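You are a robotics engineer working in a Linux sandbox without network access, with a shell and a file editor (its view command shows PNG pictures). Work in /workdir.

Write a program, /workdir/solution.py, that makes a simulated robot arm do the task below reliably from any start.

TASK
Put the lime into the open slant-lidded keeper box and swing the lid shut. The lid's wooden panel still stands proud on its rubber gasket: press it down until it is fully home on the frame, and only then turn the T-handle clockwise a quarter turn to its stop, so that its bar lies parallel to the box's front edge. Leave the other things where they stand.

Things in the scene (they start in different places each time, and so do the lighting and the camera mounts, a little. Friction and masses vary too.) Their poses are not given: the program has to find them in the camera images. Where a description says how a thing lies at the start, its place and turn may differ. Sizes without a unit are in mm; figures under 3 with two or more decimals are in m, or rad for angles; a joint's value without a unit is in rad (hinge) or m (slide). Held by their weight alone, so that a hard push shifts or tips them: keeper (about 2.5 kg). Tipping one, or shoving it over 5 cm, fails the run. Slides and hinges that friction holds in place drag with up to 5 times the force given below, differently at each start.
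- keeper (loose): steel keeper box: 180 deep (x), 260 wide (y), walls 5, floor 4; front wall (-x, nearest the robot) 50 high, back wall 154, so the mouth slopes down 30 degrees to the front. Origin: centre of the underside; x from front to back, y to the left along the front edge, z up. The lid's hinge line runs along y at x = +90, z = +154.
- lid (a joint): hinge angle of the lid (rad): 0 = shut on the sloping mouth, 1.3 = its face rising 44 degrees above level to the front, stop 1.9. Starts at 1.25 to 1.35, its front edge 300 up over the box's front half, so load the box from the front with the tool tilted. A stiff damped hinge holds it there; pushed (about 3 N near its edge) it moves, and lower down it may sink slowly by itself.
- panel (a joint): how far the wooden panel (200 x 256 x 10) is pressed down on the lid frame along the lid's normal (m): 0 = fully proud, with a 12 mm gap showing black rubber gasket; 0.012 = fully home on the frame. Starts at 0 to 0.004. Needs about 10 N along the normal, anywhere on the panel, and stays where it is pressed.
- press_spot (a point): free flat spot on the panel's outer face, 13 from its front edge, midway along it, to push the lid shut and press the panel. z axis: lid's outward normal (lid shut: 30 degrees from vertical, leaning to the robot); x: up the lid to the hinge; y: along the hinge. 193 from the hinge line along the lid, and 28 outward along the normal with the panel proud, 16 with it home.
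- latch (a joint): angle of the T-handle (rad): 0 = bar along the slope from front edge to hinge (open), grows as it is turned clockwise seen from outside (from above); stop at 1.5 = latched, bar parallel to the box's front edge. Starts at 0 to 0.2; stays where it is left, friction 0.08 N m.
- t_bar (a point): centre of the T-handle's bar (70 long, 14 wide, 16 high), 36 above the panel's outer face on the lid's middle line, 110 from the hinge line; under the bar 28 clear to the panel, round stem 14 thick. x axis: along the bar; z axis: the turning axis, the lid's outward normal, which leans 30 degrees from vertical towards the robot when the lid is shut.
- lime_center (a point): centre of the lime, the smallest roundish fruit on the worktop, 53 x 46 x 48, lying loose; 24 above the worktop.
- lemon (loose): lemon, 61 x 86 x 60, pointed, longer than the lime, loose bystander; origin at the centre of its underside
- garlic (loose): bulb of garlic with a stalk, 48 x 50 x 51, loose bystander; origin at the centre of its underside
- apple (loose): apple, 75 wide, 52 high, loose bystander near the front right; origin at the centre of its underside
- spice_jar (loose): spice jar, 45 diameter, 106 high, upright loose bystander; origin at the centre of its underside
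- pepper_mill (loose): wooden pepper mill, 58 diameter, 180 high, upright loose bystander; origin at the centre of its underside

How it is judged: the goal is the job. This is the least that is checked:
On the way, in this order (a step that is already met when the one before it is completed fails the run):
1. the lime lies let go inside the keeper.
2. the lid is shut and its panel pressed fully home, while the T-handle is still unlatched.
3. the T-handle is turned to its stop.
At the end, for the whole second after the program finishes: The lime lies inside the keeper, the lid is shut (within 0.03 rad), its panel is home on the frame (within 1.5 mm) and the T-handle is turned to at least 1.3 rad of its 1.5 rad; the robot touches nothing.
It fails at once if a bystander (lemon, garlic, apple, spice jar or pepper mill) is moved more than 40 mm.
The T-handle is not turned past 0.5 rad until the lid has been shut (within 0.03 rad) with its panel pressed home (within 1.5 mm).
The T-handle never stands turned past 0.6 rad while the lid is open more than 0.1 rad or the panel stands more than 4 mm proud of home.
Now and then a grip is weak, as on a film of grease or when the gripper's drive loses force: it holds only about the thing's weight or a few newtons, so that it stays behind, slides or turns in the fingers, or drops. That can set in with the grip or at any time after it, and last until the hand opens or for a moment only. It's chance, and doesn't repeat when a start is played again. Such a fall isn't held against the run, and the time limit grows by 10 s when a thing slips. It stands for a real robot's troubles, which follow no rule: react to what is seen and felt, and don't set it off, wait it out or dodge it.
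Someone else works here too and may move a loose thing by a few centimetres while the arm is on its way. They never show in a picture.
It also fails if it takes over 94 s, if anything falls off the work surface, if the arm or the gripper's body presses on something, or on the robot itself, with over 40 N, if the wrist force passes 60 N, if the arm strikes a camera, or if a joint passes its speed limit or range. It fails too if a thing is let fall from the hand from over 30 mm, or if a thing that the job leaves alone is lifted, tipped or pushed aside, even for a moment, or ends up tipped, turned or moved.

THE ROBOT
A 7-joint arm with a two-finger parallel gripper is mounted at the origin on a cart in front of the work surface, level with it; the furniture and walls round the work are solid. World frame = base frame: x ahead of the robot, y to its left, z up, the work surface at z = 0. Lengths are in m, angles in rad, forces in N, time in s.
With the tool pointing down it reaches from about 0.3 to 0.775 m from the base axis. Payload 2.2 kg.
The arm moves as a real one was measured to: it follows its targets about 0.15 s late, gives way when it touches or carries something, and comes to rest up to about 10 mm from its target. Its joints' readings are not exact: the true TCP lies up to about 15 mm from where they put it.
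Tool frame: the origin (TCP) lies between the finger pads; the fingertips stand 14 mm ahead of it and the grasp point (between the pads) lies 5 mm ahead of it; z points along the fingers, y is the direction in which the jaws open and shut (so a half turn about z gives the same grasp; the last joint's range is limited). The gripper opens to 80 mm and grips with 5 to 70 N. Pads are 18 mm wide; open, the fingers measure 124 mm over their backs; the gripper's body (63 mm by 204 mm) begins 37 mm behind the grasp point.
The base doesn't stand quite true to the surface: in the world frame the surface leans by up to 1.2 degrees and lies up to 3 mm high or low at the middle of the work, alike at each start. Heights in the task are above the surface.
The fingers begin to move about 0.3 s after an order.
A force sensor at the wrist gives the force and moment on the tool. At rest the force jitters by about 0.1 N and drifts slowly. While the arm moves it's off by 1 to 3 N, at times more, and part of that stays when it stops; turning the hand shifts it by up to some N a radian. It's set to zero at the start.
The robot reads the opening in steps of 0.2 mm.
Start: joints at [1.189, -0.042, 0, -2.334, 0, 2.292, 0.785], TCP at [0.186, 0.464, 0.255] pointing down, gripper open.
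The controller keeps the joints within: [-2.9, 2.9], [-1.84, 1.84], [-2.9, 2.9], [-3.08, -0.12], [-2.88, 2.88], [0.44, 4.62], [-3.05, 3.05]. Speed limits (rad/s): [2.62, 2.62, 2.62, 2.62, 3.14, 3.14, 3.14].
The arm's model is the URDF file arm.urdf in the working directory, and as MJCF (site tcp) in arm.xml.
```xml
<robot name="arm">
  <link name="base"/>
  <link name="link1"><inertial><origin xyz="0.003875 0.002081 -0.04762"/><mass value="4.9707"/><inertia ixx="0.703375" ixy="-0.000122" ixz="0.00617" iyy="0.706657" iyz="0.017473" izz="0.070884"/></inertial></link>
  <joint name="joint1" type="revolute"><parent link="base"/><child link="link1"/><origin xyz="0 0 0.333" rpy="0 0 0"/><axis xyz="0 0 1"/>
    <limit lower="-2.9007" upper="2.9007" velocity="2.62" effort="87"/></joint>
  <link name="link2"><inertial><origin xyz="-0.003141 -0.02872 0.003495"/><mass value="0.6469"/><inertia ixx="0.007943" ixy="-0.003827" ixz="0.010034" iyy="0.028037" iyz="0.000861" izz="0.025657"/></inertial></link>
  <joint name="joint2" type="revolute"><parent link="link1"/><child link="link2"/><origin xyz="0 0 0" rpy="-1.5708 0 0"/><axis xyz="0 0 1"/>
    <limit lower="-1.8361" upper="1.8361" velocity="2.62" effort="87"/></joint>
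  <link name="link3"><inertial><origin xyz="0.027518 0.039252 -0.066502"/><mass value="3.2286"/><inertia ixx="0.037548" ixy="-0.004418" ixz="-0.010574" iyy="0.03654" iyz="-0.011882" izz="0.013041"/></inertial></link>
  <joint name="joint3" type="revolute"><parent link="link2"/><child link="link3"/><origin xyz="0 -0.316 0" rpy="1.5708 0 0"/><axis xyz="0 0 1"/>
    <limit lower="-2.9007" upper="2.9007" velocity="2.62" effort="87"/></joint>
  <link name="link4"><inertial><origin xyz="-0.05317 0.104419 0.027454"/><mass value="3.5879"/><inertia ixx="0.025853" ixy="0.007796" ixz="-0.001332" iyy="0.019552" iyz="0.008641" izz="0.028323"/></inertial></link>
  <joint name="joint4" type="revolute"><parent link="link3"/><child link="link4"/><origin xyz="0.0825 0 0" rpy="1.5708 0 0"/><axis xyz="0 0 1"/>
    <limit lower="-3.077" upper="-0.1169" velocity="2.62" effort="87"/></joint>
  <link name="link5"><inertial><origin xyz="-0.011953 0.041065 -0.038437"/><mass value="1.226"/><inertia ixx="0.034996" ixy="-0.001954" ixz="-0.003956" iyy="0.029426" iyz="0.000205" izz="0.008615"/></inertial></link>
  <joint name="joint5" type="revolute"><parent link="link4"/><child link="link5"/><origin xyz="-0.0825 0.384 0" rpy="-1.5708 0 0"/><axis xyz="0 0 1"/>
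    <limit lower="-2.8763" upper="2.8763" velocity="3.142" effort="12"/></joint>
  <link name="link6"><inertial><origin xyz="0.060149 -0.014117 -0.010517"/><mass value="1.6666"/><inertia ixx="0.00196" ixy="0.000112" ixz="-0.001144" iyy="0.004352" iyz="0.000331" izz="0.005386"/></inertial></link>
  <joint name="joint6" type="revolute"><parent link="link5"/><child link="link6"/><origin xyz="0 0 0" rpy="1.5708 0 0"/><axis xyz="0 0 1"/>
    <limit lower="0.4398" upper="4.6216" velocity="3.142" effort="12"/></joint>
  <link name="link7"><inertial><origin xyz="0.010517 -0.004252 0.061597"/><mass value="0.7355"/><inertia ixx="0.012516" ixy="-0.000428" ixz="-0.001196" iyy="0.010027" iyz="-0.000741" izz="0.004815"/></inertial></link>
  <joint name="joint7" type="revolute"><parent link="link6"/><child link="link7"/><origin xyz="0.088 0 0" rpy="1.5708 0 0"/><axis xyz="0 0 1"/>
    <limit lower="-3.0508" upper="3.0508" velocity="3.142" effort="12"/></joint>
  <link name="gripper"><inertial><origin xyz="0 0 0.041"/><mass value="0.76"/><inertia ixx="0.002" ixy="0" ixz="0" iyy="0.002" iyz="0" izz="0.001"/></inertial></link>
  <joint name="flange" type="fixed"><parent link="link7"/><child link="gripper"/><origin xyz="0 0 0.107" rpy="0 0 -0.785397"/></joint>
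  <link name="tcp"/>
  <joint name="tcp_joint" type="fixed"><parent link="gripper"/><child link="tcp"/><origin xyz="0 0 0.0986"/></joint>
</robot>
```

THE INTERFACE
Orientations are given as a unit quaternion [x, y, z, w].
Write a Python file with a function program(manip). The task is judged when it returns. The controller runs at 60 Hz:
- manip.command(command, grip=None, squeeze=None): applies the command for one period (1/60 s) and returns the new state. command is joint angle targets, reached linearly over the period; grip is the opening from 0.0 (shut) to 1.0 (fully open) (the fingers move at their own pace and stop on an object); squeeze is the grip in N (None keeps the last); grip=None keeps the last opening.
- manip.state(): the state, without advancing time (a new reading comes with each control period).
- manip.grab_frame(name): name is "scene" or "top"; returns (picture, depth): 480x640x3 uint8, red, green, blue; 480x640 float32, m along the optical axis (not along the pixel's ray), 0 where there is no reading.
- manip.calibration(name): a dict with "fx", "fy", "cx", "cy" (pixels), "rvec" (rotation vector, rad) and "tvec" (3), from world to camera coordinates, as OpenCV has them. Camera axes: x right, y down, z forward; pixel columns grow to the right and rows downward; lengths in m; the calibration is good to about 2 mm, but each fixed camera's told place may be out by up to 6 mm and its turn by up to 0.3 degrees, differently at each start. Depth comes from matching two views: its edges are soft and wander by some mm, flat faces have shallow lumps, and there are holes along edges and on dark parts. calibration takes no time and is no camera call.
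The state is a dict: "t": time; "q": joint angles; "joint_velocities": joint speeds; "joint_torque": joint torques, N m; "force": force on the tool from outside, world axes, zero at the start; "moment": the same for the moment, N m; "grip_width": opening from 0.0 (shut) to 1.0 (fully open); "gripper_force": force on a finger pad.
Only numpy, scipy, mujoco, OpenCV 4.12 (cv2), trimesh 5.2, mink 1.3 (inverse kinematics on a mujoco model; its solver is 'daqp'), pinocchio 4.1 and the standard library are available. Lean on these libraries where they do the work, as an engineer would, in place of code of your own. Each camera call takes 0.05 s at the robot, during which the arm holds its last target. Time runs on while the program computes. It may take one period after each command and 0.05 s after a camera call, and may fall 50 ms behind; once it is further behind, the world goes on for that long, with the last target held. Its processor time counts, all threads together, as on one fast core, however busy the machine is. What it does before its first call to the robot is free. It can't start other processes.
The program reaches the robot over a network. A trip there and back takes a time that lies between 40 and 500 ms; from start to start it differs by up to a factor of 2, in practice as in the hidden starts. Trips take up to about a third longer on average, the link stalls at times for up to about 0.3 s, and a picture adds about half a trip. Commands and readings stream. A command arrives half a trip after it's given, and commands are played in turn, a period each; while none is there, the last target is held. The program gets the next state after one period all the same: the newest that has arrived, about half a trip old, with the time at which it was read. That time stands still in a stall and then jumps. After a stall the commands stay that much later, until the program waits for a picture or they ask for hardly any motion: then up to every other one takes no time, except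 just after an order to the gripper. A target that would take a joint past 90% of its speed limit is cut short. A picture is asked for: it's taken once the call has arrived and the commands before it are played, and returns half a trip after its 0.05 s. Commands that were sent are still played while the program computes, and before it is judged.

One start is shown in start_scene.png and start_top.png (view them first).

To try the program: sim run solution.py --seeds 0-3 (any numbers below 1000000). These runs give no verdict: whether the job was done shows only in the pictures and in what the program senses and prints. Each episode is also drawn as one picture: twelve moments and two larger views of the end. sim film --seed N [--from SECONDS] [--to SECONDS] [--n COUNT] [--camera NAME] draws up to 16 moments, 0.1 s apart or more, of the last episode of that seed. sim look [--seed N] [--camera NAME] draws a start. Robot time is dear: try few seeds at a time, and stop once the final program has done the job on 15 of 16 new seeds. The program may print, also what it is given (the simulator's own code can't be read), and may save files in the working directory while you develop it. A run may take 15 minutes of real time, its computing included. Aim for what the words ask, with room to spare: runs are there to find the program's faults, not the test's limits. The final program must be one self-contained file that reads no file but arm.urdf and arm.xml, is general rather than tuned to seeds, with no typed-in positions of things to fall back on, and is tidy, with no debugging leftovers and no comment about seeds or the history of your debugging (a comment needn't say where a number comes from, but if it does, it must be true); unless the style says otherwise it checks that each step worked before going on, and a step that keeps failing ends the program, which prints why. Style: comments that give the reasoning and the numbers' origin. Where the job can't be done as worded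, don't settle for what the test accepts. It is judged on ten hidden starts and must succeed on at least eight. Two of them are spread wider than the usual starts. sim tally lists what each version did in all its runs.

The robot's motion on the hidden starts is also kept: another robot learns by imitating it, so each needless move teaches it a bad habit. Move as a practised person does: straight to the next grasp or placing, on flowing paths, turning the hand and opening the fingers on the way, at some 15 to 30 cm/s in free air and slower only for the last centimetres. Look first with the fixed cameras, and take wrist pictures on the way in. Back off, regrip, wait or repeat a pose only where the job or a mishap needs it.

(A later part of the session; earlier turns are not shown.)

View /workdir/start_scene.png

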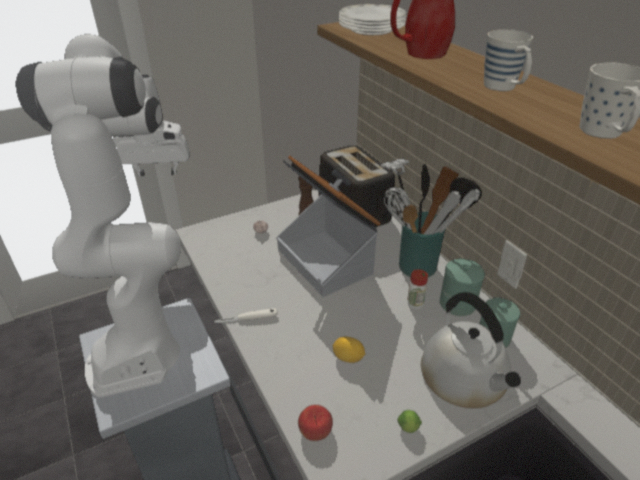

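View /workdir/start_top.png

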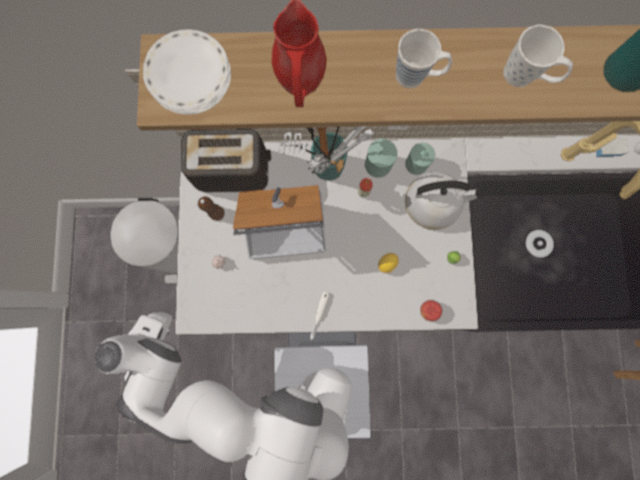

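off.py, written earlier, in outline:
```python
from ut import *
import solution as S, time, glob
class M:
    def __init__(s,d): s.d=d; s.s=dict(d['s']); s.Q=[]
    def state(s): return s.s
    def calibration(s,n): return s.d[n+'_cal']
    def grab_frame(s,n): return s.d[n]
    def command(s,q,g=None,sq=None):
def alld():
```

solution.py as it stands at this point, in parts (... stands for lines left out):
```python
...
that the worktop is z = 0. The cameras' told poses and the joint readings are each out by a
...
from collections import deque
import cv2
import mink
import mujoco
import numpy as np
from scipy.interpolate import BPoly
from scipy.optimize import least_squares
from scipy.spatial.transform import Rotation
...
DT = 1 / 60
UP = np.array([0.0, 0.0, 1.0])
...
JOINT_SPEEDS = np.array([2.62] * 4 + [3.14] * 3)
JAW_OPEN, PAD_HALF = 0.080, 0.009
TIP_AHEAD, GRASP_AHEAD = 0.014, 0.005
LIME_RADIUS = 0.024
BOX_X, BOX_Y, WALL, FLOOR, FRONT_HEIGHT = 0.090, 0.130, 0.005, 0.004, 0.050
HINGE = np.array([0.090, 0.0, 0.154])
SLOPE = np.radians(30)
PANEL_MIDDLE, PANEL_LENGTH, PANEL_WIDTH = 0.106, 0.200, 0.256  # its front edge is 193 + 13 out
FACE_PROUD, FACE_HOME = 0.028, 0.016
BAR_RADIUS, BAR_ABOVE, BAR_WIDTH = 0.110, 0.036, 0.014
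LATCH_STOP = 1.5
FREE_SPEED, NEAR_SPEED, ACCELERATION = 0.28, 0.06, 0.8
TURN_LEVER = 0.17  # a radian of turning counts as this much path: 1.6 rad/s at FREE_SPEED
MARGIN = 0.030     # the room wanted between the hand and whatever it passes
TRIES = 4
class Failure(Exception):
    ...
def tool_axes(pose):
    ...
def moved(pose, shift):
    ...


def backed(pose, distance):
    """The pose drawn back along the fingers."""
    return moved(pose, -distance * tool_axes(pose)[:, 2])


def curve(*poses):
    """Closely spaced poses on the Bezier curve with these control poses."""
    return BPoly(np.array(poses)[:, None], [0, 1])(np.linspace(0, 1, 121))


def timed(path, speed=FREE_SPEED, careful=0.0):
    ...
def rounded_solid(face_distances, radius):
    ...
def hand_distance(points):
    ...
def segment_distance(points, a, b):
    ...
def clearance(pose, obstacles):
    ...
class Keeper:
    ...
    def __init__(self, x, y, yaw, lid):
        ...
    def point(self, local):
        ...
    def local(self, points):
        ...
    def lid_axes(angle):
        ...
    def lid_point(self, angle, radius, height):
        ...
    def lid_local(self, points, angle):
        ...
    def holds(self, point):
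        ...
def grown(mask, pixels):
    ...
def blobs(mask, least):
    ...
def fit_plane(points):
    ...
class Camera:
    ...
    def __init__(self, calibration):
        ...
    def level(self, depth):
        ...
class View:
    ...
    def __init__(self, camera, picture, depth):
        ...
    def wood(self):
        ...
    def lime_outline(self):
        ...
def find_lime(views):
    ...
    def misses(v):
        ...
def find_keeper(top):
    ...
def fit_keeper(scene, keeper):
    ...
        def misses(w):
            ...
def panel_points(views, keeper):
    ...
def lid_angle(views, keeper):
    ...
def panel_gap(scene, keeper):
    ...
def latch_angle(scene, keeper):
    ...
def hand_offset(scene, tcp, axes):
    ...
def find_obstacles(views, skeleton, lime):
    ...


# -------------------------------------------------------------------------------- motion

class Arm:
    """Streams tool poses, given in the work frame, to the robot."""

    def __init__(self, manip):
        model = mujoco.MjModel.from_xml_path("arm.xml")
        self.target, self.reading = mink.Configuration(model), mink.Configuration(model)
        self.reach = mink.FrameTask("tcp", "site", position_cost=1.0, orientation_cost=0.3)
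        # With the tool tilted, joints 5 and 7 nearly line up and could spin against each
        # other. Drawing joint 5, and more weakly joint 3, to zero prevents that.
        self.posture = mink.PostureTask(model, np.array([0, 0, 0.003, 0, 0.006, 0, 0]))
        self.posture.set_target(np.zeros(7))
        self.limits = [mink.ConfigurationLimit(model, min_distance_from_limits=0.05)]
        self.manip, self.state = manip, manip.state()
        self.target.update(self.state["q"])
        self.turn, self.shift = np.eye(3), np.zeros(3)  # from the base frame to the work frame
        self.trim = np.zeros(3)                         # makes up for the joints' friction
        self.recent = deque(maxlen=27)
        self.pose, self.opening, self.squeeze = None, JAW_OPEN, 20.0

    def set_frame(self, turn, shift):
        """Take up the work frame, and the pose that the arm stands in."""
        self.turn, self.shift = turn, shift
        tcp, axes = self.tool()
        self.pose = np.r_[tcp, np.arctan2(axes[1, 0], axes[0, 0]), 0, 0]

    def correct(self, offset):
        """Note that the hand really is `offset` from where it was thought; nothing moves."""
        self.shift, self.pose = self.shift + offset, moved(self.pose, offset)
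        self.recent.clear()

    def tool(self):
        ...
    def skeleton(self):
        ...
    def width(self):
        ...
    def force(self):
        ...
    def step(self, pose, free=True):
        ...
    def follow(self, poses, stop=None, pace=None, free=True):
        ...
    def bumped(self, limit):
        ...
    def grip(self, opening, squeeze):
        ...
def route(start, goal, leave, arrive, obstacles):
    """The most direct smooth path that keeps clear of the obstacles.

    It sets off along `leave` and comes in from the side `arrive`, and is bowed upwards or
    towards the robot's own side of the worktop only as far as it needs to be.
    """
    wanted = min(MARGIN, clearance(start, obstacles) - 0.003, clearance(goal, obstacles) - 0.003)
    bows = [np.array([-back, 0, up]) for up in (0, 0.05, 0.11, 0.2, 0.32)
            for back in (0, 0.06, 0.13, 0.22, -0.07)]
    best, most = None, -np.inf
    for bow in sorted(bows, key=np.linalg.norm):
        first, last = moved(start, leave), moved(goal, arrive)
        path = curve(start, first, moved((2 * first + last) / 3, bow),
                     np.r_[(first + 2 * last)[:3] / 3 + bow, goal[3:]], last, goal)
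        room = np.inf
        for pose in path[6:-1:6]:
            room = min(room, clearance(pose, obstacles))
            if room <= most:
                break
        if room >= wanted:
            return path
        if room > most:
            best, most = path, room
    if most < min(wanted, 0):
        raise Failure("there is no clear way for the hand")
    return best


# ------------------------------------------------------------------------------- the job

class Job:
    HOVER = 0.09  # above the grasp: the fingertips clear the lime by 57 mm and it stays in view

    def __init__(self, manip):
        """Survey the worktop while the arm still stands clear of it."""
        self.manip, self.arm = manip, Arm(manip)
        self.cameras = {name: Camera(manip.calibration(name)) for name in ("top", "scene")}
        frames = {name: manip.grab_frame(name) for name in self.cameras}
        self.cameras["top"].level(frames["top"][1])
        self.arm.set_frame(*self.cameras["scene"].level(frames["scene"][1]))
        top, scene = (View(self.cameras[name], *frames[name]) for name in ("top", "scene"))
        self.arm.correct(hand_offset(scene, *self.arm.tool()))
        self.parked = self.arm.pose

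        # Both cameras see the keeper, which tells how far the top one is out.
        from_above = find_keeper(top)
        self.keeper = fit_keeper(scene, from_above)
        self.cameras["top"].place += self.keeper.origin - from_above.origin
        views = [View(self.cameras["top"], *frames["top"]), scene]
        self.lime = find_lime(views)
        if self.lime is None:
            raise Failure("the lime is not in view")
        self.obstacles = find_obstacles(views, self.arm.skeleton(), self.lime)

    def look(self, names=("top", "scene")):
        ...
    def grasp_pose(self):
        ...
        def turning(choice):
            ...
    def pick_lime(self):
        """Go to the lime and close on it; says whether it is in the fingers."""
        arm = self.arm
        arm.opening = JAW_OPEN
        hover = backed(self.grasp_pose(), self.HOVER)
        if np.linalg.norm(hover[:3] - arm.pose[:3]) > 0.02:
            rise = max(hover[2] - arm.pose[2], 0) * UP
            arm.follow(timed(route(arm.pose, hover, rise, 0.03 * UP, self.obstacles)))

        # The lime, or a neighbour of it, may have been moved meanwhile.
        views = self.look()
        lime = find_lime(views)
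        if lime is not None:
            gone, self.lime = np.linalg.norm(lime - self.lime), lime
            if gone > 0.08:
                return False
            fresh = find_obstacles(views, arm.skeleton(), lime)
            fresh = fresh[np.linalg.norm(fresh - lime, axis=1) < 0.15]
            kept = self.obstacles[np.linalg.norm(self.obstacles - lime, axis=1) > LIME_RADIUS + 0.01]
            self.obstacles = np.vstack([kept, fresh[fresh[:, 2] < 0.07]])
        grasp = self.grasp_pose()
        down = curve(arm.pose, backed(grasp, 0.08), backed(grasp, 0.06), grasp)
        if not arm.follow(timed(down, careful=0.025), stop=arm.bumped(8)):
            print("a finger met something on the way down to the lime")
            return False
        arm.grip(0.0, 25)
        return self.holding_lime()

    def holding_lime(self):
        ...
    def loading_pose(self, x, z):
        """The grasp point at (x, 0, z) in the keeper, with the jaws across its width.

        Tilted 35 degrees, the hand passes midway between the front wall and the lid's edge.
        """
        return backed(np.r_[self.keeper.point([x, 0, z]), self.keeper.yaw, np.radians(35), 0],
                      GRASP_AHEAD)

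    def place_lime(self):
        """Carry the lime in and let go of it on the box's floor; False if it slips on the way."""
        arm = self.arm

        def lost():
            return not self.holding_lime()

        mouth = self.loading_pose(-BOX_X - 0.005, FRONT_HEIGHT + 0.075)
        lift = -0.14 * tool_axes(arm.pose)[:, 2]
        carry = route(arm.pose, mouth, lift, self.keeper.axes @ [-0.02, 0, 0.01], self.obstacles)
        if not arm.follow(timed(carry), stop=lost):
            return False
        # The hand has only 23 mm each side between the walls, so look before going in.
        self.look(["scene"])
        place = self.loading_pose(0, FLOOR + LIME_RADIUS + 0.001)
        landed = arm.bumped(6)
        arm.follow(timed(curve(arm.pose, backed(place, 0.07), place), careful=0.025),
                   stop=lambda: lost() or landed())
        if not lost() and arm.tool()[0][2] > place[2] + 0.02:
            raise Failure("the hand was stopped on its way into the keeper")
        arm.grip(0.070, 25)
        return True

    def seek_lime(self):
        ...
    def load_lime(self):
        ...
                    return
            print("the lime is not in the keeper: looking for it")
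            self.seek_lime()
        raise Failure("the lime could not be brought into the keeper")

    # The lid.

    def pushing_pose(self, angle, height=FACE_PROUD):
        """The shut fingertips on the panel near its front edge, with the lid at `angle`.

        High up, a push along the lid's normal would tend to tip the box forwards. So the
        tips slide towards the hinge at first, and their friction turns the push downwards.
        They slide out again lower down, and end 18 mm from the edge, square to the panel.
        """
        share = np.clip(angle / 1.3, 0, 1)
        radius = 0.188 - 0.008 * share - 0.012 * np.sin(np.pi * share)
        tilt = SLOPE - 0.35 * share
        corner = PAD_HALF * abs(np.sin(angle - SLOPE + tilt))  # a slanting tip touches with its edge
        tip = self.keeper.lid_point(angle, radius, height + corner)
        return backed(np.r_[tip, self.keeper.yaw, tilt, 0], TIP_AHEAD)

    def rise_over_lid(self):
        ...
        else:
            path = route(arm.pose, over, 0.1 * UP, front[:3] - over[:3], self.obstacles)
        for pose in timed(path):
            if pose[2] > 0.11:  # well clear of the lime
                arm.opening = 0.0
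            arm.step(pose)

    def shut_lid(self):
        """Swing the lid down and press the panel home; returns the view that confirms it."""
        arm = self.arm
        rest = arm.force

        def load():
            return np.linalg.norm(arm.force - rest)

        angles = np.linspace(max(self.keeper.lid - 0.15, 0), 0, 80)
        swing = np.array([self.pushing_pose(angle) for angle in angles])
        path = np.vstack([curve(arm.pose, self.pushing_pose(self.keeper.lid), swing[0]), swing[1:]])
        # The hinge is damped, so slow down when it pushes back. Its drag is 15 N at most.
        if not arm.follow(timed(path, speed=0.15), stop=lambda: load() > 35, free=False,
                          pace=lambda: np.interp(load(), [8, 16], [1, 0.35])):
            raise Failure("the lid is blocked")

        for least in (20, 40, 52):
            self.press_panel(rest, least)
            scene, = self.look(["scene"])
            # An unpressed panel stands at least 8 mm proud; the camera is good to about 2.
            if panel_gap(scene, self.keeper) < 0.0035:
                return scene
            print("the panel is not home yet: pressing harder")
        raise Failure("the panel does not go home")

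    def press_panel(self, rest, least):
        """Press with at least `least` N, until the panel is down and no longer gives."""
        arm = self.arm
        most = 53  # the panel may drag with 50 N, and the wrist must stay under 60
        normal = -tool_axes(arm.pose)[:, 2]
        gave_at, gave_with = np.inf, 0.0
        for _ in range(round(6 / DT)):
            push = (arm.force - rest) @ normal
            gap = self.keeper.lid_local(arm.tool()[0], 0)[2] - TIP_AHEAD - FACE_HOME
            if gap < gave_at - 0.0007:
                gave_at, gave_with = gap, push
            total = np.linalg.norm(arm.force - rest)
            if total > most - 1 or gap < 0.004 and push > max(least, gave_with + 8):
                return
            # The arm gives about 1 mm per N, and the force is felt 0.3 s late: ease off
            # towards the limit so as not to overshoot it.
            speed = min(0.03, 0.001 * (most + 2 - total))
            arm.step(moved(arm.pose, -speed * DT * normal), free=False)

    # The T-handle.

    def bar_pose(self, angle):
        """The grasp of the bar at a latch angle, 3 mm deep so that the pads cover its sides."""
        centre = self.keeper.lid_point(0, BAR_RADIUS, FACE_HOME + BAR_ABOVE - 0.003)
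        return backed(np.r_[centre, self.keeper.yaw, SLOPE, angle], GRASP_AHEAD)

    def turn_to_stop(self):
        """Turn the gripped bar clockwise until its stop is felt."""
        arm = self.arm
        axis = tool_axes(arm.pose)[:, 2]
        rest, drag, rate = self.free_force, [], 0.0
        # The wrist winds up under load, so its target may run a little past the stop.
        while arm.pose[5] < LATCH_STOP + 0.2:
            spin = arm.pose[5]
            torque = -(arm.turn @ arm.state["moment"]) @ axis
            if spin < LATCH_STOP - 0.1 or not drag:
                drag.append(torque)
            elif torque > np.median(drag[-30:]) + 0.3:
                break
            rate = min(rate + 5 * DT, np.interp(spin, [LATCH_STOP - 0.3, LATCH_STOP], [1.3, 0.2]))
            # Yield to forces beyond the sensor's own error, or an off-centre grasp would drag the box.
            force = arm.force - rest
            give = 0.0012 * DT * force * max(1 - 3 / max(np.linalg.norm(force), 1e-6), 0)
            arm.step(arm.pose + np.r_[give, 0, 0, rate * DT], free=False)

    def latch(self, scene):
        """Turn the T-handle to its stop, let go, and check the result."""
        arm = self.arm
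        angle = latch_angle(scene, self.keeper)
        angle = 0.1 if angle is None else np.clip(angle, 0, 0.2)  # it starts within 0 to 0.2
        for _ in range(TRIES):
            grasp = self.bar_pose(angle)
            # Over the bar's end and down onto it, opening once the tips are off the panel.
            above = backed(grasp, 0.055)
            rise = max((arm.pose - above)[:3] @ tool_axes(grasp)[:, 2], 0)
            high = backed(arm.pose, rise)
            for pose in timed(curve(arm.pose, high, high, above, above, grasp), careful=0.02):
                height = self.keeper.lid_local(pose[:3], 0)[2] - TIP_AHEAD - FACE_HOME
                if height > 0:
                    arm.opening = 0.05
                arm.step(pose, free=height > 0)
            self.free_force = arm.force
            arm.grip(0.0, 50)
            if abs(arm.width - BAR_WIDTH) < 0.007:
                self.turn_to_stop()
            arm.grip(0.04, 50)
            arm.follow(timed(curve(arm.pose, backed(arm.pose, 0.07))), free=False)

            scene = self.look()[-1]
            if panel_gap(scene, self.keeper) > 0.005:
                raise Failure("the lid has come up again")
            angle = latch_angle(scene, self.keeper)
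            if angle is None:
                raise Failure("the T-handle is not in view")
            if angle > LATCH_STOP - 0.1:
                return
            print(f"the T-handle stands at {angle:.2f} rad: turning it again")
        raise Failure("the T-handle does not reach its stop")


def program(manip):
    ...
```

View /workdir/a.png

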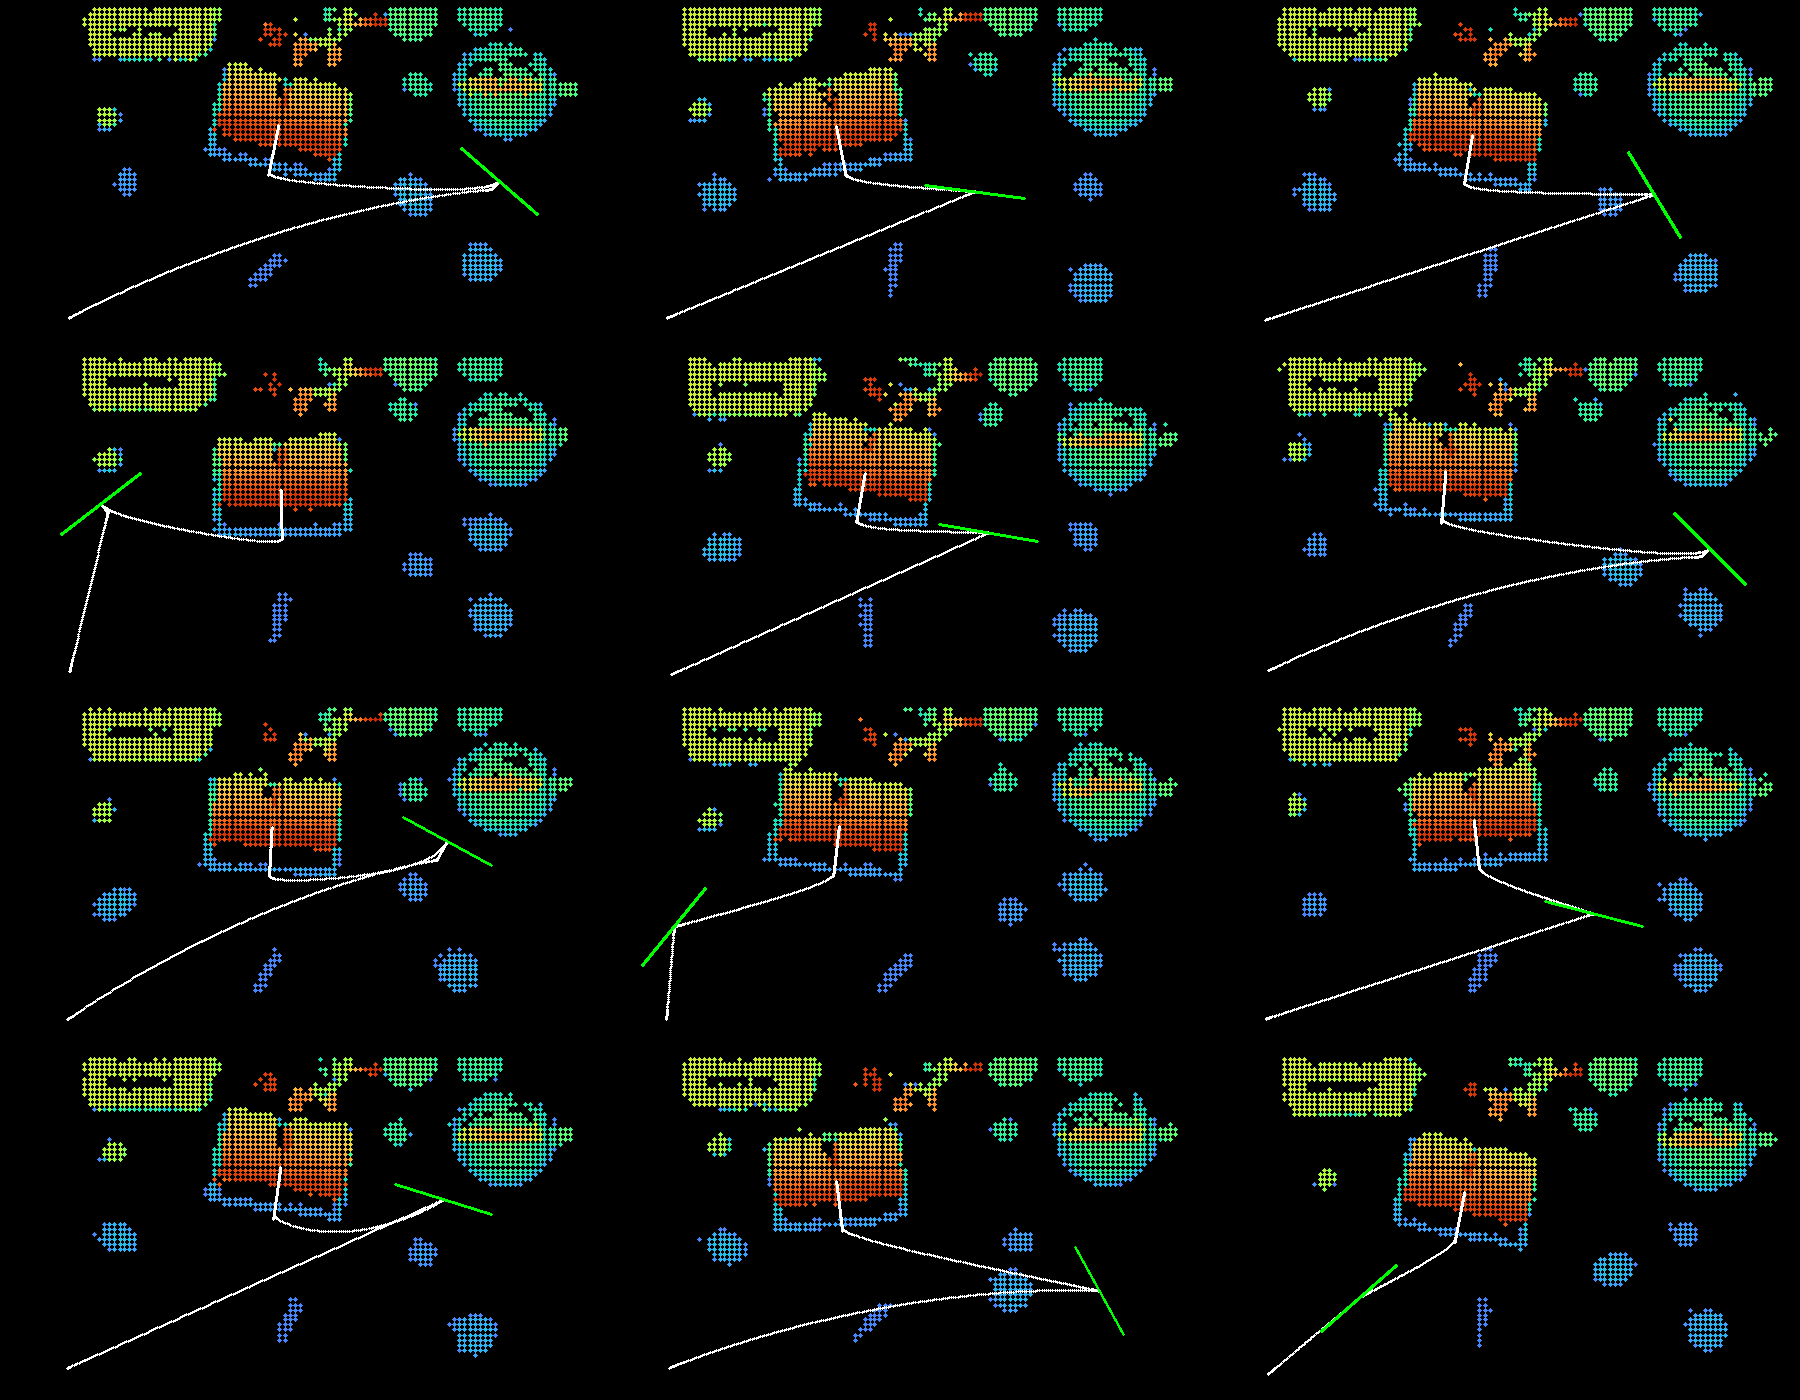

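```bash
cd /workdir; cat > off2.py <<'E'
from off import *
import sys
def run(d,cost,damp):
    m=M(d);j=S.Job(m);V=[S.View(j.cameras[n],*d[n]) for n in('top','scene')];j.look=lambda *a:V
    j.arm.posture.set_cost(np.array(cost))
    S.mink.solve_ik=lambda *a,**k: orig(*a,**dict(k,damping=damp))
    E=[];st=j.arm.step
    def step(p,free=True):
        st(p,False);t,R=j.arm.tool();E.append([np.linalg.norm(t-p[:3]),S.Rotation.from_matrix(R.T@S.tool_axes(p)).magnitude()])
    j.arm.step=step
    j.pick_lime();j.place_lime();j.rise_over_lid()
    j.arm.follow(S.timed(np.vstack([j.arm.pose]+[j.pushing_pose(a) for a in np.linspace(1.3,0,80)]),.15))
    j.arm.follow(S.timed(S.curve(j.arm.pose,S.backed(j.bar_pose(0),.06),j.bar_pose(0))))
    j.arm.follow(S.timed(S.curve(j.arm.pose,j.bar_pose(1.6))))
    j.arm.follow(S.timed(S.curve(j.arm.pose,S.backed(j.arm.pose,.07))))
    return np.array(m.Q),np.array(E)
orig=S.mink.solve_ik
D=alld();rows=[]
cols=[(0,0,255),(0,160,0),(255,0,0),(0,160,200),(200,0,200),(200,200,0),(0,0,0)]
for cost,damp in eval(sys.argv[1]):
    r=[]
    for i in (0,8,11):
        Q,E=run(D[i],cost,damp);print(cost,damp,i,len(Q),'travel',abs(np.diff(Q,axis=0)).sum(0).round(1),'v',(abs(np.diff(Q,axis=0)).max(0)*60).round(1),E.max(0))
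        im=np.full((360,600,3),255,'u1');im[::50]=220
        for k in range(7): cv2.polylines(im,[np.c_[np.linspace(0,599,len(Q)),200-Q[:,k]*50].astype('i4')],0,cols[k],2)
        r.append(im)
    rows.append(np.hstack(r))
cv2.imwrite('a.png',np.vstack(rows))
E
OMP_NUM_THREADS=1 python off2.py "[([0,0,.003,0,.006,0,0],2e-4),([0,0,.003,0,.003,0,0],1e-3),([0,0,.004,0,.012,0,0],2e-3),([0,0,.01,0,.02,0,0],4e-3)]"
```

View /workdir/a.png

```text
[0, 0, 0.003, 0, 0.006, 0, 0] 0.0002 0 986 travel [9.4 4.4 6.5 4.3 2.7 4.5 3.9] v [1.7 0.9 1.7 1.2 1.  1.6 1.6] [0.0008 0.0019]
[0, 0, 0.003, 0, 0.006, 0, 0] 0.0002 8 843 travel [3.1 4.7 1.4 3.7 1.7 4.7 3.2] v [1.4 1.1 1.3 1.3 2.  1.5 1.6] [0.0031 0.0244]
[0, 0, 0.003, 0, 0.006, 0, 0] 0.0002 11 868 travel [5.1 3.8 4.4 3.3 8.6 3.8 7.9] v [1.7 1.1 1.7 1.2 2.  1.4 2. ] [0.0015 0.0086]
[0, 0, 0.003, 0, 0.003, 0, 0] 0.001 0 983 travel [8.7 4.3 6.7 4.3 4.3 4.7 3.8] v [1.7 1.  1.7 1.1 1.  1.7 1.3] [0.0028 0.0106]
[0, 0, 0.003, 0, 0.003, 0, 0] 0.001 8 829 travel [2.4 4.8 1.9 3.8 3.  4.7 3.2] v [1.1 1.1 1.2 1.3 2.  1.5 1.8] [0.003  0.0259]
[0, 0, 0.003, 0, 0.003, 0, 0] 0.001 11 851 travel [4.4 3.7 3.8 3.3 8.5 3.7 7.5] v [1.7 1.1 1.7 1.2 2.  1.4 2. ] [0.0059 0.035 ]
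[0, 0, 0.004, 0, 0.012, 0, 0] 0.002 0 984 travel [9.  4.5 6.4 4.3 3.4 4.5 4. ] v [1.7 1.1 1.7 1.2 1.2 1.6 1.5] [0.0056 0.014 ]
[0, 0, 0.004, 0, 0.012, 0, 0] 0.002 8 823 travel [2.2 4.7 1.2 3.7 1.8 4.7 2.9] v [0.8 1.1 0.7 1.3 1.9 1.5 1.5] [0.0019 0.0207]
[0, 0, 0.004, 0, 0.012, 0, 0] 0.002 11 841 travel [4.9 3.8 4.2 3.3 8.4 3.8 7.5] v [1.7 1.1 1.6 1.2 2.  1.4 2. ] [0.0049 0.0317]
[0, 0, 0.01, 0, 0.02, 0, 0] 0.004 0 969 travel [9.  4.5 6.2 4.3 3.  4.5 3.9] v [1.7 0.9 1.7 1.2 1.1 1.7 1.6] [0.0134 0.0226]
[0, 0, 0.01, 0, 0.02, 0, 0] 0.004 8 823 travel [2.2 4.7 0.9 3.7 1.2 4.7 2.7] v [0.8 1.1 0.4 1.3 1.  1.5 1.6] [0.0017 0.0192]
[0, 0, 0.01, 0, 0.02, 0, 0] 0.004 11 823 travel [4.4 3.7 3.7 3.3 8.  3.5 7.2] v [1.7 1.  1.6 1.2 2.  1.4 2. ] [0.0108 0.0566]
```

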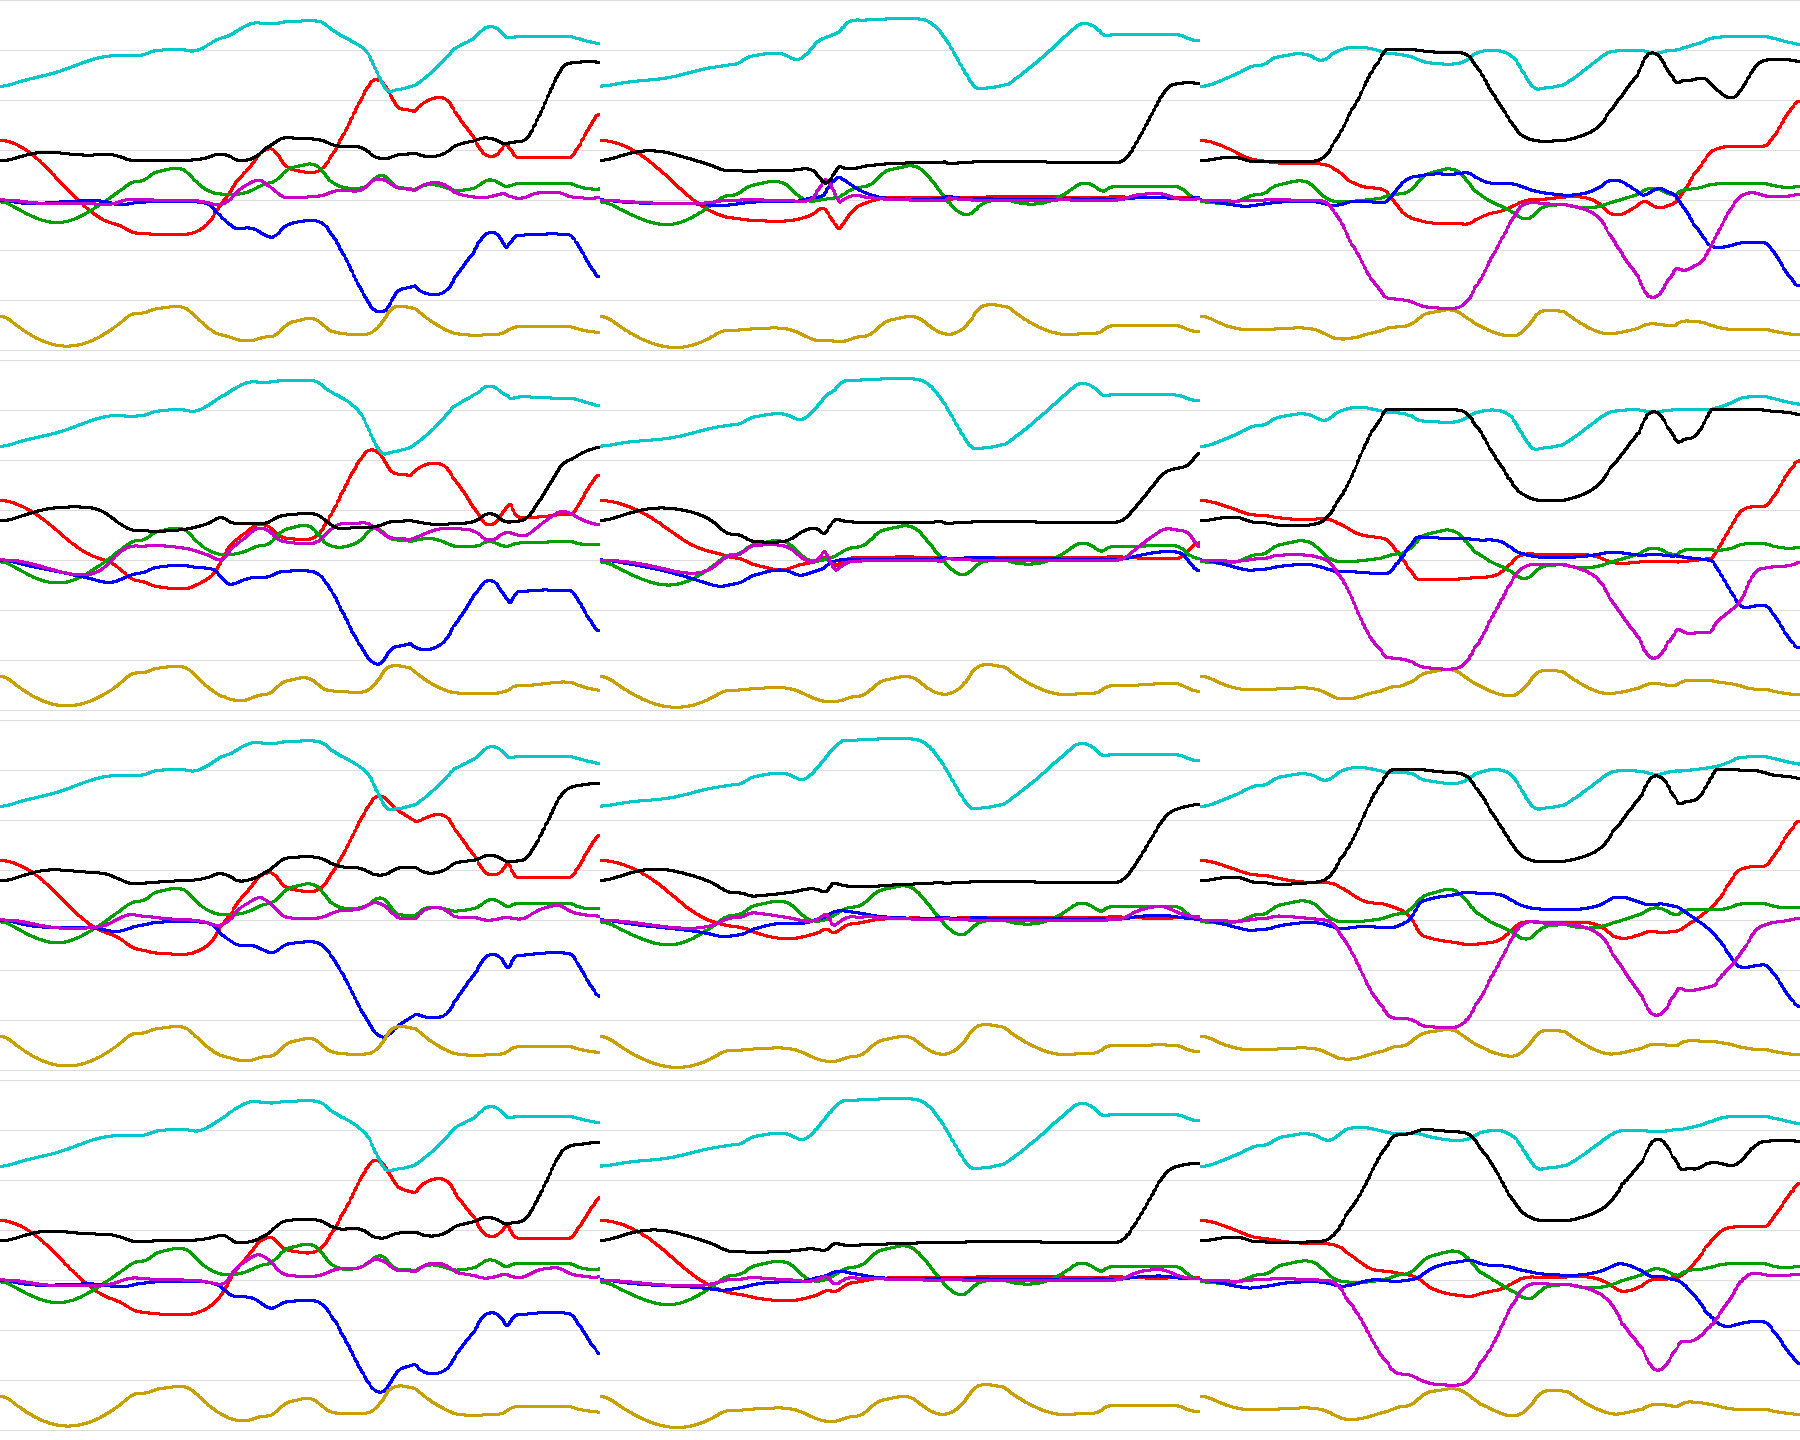

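```bash
cd /workdir; cat > ed.py <<'E'
def edit(pairs,f='solution.py'):
    s=open(f).read()
    for p in pairs:
        if len(p)==2:
            assert s.count(p[0])==1,(s.count(p[0]),p[0]); s=s.replace(*p)
        else:
            assert s.count(p[0])==1,(s.count(p[0]),p[0]); i=s.index(p[0]); k=s.index(p[1],i); s=s[:i]+p[2]+s[k:]
    open(f,'w').write(s)
E
python - <<'E'
from ed import edit
edit([
('def curve(*poses):','''def planar(poses):
    """The poses with the hand rocked sideways until the fingers lie in the arm's upright plane.

    Near the keeper a tilted tool lines joint 5 up with joint 7, and joint 1 with joint 3.
    A few degrees of lean out of that plane would then cost radians of joint motion.
    """
    x, y, z, heading, tilt, spin = np.transpose(poses)
    off = np.arctan2(y, x) - heading
    return np.transpose([x, y, z, heading + off, np.arctan(np.tan(tilt) / np.cos(off)),
                         spin + np.arcsin(np.cos(tilt) * np.sin(off))])


def curve(*poses):'''),
('        # With the tool tilted, joints 5','        self.posture.set_target','''        # Joints 3 and 5 are held at zero, which keeps the arm in one upright plane.
        self.posture = mink.PostureTask(model, np.array([0, 0, 0.1, 0, 0.1, 0, 0]))
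'''),
('    def correct(self, offset):','''    def free_elbow(self):
        """Let the arm's plane lean from now on, so that the tool can take any direction."""
        self.posture.set_cost(np.array([0, 0, 0.003, 0, 0.03, 0, 0]))

    def correct(self, offset):'''),
('''        path = curve(start, first, moved((2 * first + last) / 3, bow),
                     np.r_[(first + 2 * last)[:3] / 3 + bow, goal[3:]], last, goal)
''','''        path = planar(curve(start, first, moved((2 * first + last) / 3, bow),
                            np.r_[(first + 2 * last)[:3] / 3 + bow, goal[3:]], last, goal))
'''),
('        # Both cameras see the keeper','        views = [View(self.cameras["top"]','''        # A thing that both cameras see tells how far the top one is out; the lime does so best.
        from_above = find_keeper(top)
        self.keeper = fit_keeper(scene, from_above)
        pair = find_lime([scene]), find_lime([top])
        if pair[0] is None or pair[1] is None:
            pair = self.keeper.origin, from_above.origin
        self.cameras["top"].place += pair[0] - pair[1]
'''),
('down = curve(arm.pose, backed(grasp, 0.08), backed(grasp, 0.06), grasp)','down = planar(curve(arm.pose, backed(grasp, 0.08), backed(grasp, 0.06), grasp))'),
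('        """The grasp point at (x, 0, z)','    def place_lime','''        """The grasp point at x and z in the keeper, with the gripper's body centred in its width.

        Tilted 35 degrees, the hand passes midway between the front wall and the lid's edge.
        """
        pose = planar(np.r_[self.keeper.point([x, 0, z]), self.keeper.yaw, np.radians(35), 0])
        aside = self.keeper.local(backed(pose, 0.05)[:3])[1] * self.keeper.axes[:, 1]
        return planar(backed(moved(pose, -aside), GRASP_AHEAD))

'''),
('timed(curve(arm.pose, backed(place, 0.07), place), careful','timed(planar(curve(arm.pose, backed(place, 0.07), place)), careful'),
('    def pushing_pose','    def shut_lid','''    def pushing_pose(self, angle):
        """The fingertips on the panel near its front edge, with the lid at `angle`.

        High up, a push along the lid's normal would tend to tip the box forwards. So the
        tips slide towards the hinge at first, and their friction turns the push downwards.
        They slide out again lower down, and end 18 mm from the edge, square to the panel.
        """
        share = np.clip(angle / 1.3, 0, 1)
        radius = 0.188 - 0.008 * share - 0.012 * np.sin(np.pi * share)
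        tilt = SLOPE - 0.35 * share
        corner = PAD_HALF * abs(np.sin(angle - SLOPE + tilt))  # a slanting tip touches with its edge
        tip = self.keeper.lid_point(angle, radius, FACE_PROUD + corner)
        square = np.r_[tip, self.keeper.yaw, tilt, 0]
        return backed(square + min(2 * share, 1) * (planar(square) - square), TIP_AHEAD)

    def rise_over_lid(self):
        """One sweep out of the box and round the lid's front edge, narrowing the fingers."""
        arm, keeper = self.arm, self.keeper
        over = moved(self.pushing_pose(keeper.lid), 0.025 * UP)
        front = moved(over, keeper.axes @ [-0.12, 0, 0.03])
        if keeper.holds(arm.pose[:3]):
            out = backed(arm.pose, 0.17)
            path = planar(curve(arm.pose, out, (out + front) / 2, front,
                                moved(over, keeper.axes @ [-0.04, 0, 0.04]), over))
        else:
            path = route(arm.pose, over, 0.1 * UP, front[:3] - over[:3], self.obstacles)
        for pose in timed(path):
            if pose[2] > 0.11:  # well clear of the lime
                arm.opening = self.AJAR
            arm.step(pose)

'''),
('''
    def __init__(self, manip):
        """Survey''','''    AJAR = 0.045  # the opening for lid and handle: the fingers straddle the bar by 15 mm a side

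    def __init__(self, manip):
        """Survey'''),
('''        rest = arm.force

        def load''','''        arm.free_elbow()
        rest = arm.force

        def load'''),
('    def turn_to_stop(self):\n        """Turn the gripped bar clockwise until its stop is felt."""','    def turn_to_stop(self, rest):\n        """Turn the gripped bar clockwise until its stop is felt; `rest` is the force in free air."""'),
('rest, drag, rate = self.free_force, [], 0.0','drag, rate = [], 0.0'),
("            # Over the bar's end","            scene = self.look()[-1]",'''            # From the panel the open fingers rise a little and slide in along the bar.
            unloaded = self.pushing_pose(0)
            if self.tip_height(arm.pose[:3]) < BAR_ABOVE / 2:
                path = curve(arm.pose, unloaded, backed(unloaded, 0.015), backed(unloaded, 0.015), grasp)
            else:
                path = curve(arm.pose, backed(grasp, 0.06), backed(grasp, 0.06), backed(grasp, 0.05), grasp)
            for pose in timed(path, speed=0.15, careful=0.015):
                arm.step(pose, free=self.tip_height(pose[:3]) > 0.005)
            rest = arm.force
            arm.grip(0.0, 50)
            if abs(arm.width - BAR_WIDTH) < 0.007:
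                self.turn_to_stop(rest)
            arm.grip(self.AJAR, 50)
            # Half giving up the square stance on the way out spares the shoulder a swing.
            clear = backed(arm.pose, 0.06)
            arm.follow(timed(curve(arm.pose, (clear + planar(clear)) / 2)), free=False)

'''),
('    def press_panel(','''    def tip_height(self, tcp):
        """Height of the fingertips, held square to the shut lid, above the panel's home."""
        return self.keeper.lid_local(tcp, 0)[2] - TIP_AHEAD - FACE_HOME

    def press_panel('''),
('gap = self.keeper.lid_local(arm.tool()[0], 0)[2] - TIP_AHEAD - FACE_HOME','gap = self.tip_height(arm.tool()[0])'),
])
E
cat > off2.py <<'E'
from off import *
def run(d,k):
    m=M(d);j=S.Job(m);V=[S.View(j.cameras[n],*d[n]) for n in('top','scene')];j.look=lambda *a:V
    E=[];st=j.arm.step
    def step(p,free=True):
        st(p,False);t,R=j.arm.tool();E.append([np.linalg.norm(t-p[:3]),S.Rotation.from_matrix(R.T@S.tool_axes(p)).magnitude()])
    j.arm.step=step
    j.pick_lime()
    if k: j.keeper=S.Keeper(*k,1.3); j.obstacles=j.obstacles[:0]
    j.place_lime();j.rise_over_lid();j.arm.free_elbow()
    j.arm.follow(S.timed(np.vstack([j.arm.pose]+[j.pushing_pose(a) for a in np.linspace(1.3,0,80)]),.15))
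    j.arm.follow(S.timed(S.curve(j.arm.pose,S.backed(j.arm.pose,-.05)),.03))
    j.arm.follow(S.timed(S.curve(j.arm.pose,S.backed(j.pushing_pose(0),.02),j.bar_pose(0)),.15))
    j.arm.follow(S.timed(S.curve(j.arm.pose,j.bar_pose(1.7))));c=S.backed(j.arm.pose,.06)
    j.arm.follow(S.timed(S.curve(j.arm.pose,(c+S.planar(c))/2)))
    return np.array(m.Q),np.array(E)
D=alld();r=[]
cols=[(0,0,255),(0,160,0),(255,0,0),(0,160,200),(200,0,200),(200,200,0),(0,0,0)]
for i,k in ((0,None),(8,None),(11,None),(7,None),(0,(.5,.15,-.25)),(11,(.5,0,.3)),(0,(.63,.15,-.3)),(11,(.62,0,.3)),(3,(.5,.03,0))):
    Q,E=run(D[i],k);print(i,k,len(Q),'travel',abs(np.diff(Q,axis=0)).sum(0).round(1),'v',(abs(np.diff(Q,axis=0)).max(0)*60).round(1),E.max(0),E[-50])
    im=np.full((360,600,3),255,'u1');im[::50]=220
    for k in range(7): cv2.polylines(im,[np.c_[np.linspace(0,599,len(Q)),200-Q[:,k]*50].astype('i4')],0,cols[k],2)
    r.append(im)
cv2.imwrite('a.png',np.vstack([np.hstack(r[i:i+3]) for i in(0,3,6)]))
E
OMP_NUM_THREADS=1 python off2.py
```

View /workdir/a.png

```text
0 None 1096 travel [6.2 5.  3.5 4.6 0.5 4.5 3. ] v [1.7 1.2 1.7 1.2 0.4 1.6 1.6] [0.0075 0.0158] [0.0001 0.0007]
8 None 943 travel [2.7 5.  0.5 3.8 0.2 4.7 2.5] v [1.4 1.1 1.4 1.3 0.4 1.5 1.6] [0.0005 0.0073] [0.     0.0001]
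11 None 907 travel [4.7 4.  3.7 3.  0.2 4.8 2.9] v [1.6 1.2 1.7 1.2 0.3 1.6 1.6] [0.0017 0.0107] [0.0002 0.0005]
7 None 902 travel [3.7 4.1 2.7 3.4 0.7 4.5 3.1] v [1.7 1.1 1.7 1.3 1.4 1.5 1.6] [0.0033 0.0259] [0.     0.0002]
0 (0.5, 0.15, -0.25) 1125 travel [6.5 5.1 3.5 4.5 0.6 4.7 3.1] v [1.6 1.4 1.7 1.2 1.8 1.7 1.6] [0.001  0.0115] [0.0009 0.0049]
11 (0.5, 0, 0.3) 955 travel [6.  4.1 4.7 3.1 0.2 5.2 2.9] v [1.7 1.4 1.7 1.2 0.2 1.7 1.6] [0.0017 0.0128] [0.0003 0.0007]
0 (0.63, 0.15, -0.3) 1087 travel [4.5 5.  1.2 4.7 0.6 4.2 2.9] v [1.6 1.  1.5 1.3 1.6 1.5 1.6] [0.0009 0.0115] [0.0006 0.0041]
11 (0.62, 0, 0.3) 885 travel [2.7 3.9 1.3 3.2 0.3 4.4 2.7] v [1.7 1.  1.6 1.3 0.4 1.5 1.6] [0.0011 0.0134] [0.     0.0001]
3 (0.5, 0.03, 0) 1006 travel [6.6 4.7 5.5 3.8 0.6 5.2 2.6] v [1.7 1.4 1.7 1.2 0.4 1.7 1.6] [0.0099 0.0169] [0.0004 0.0021]
```

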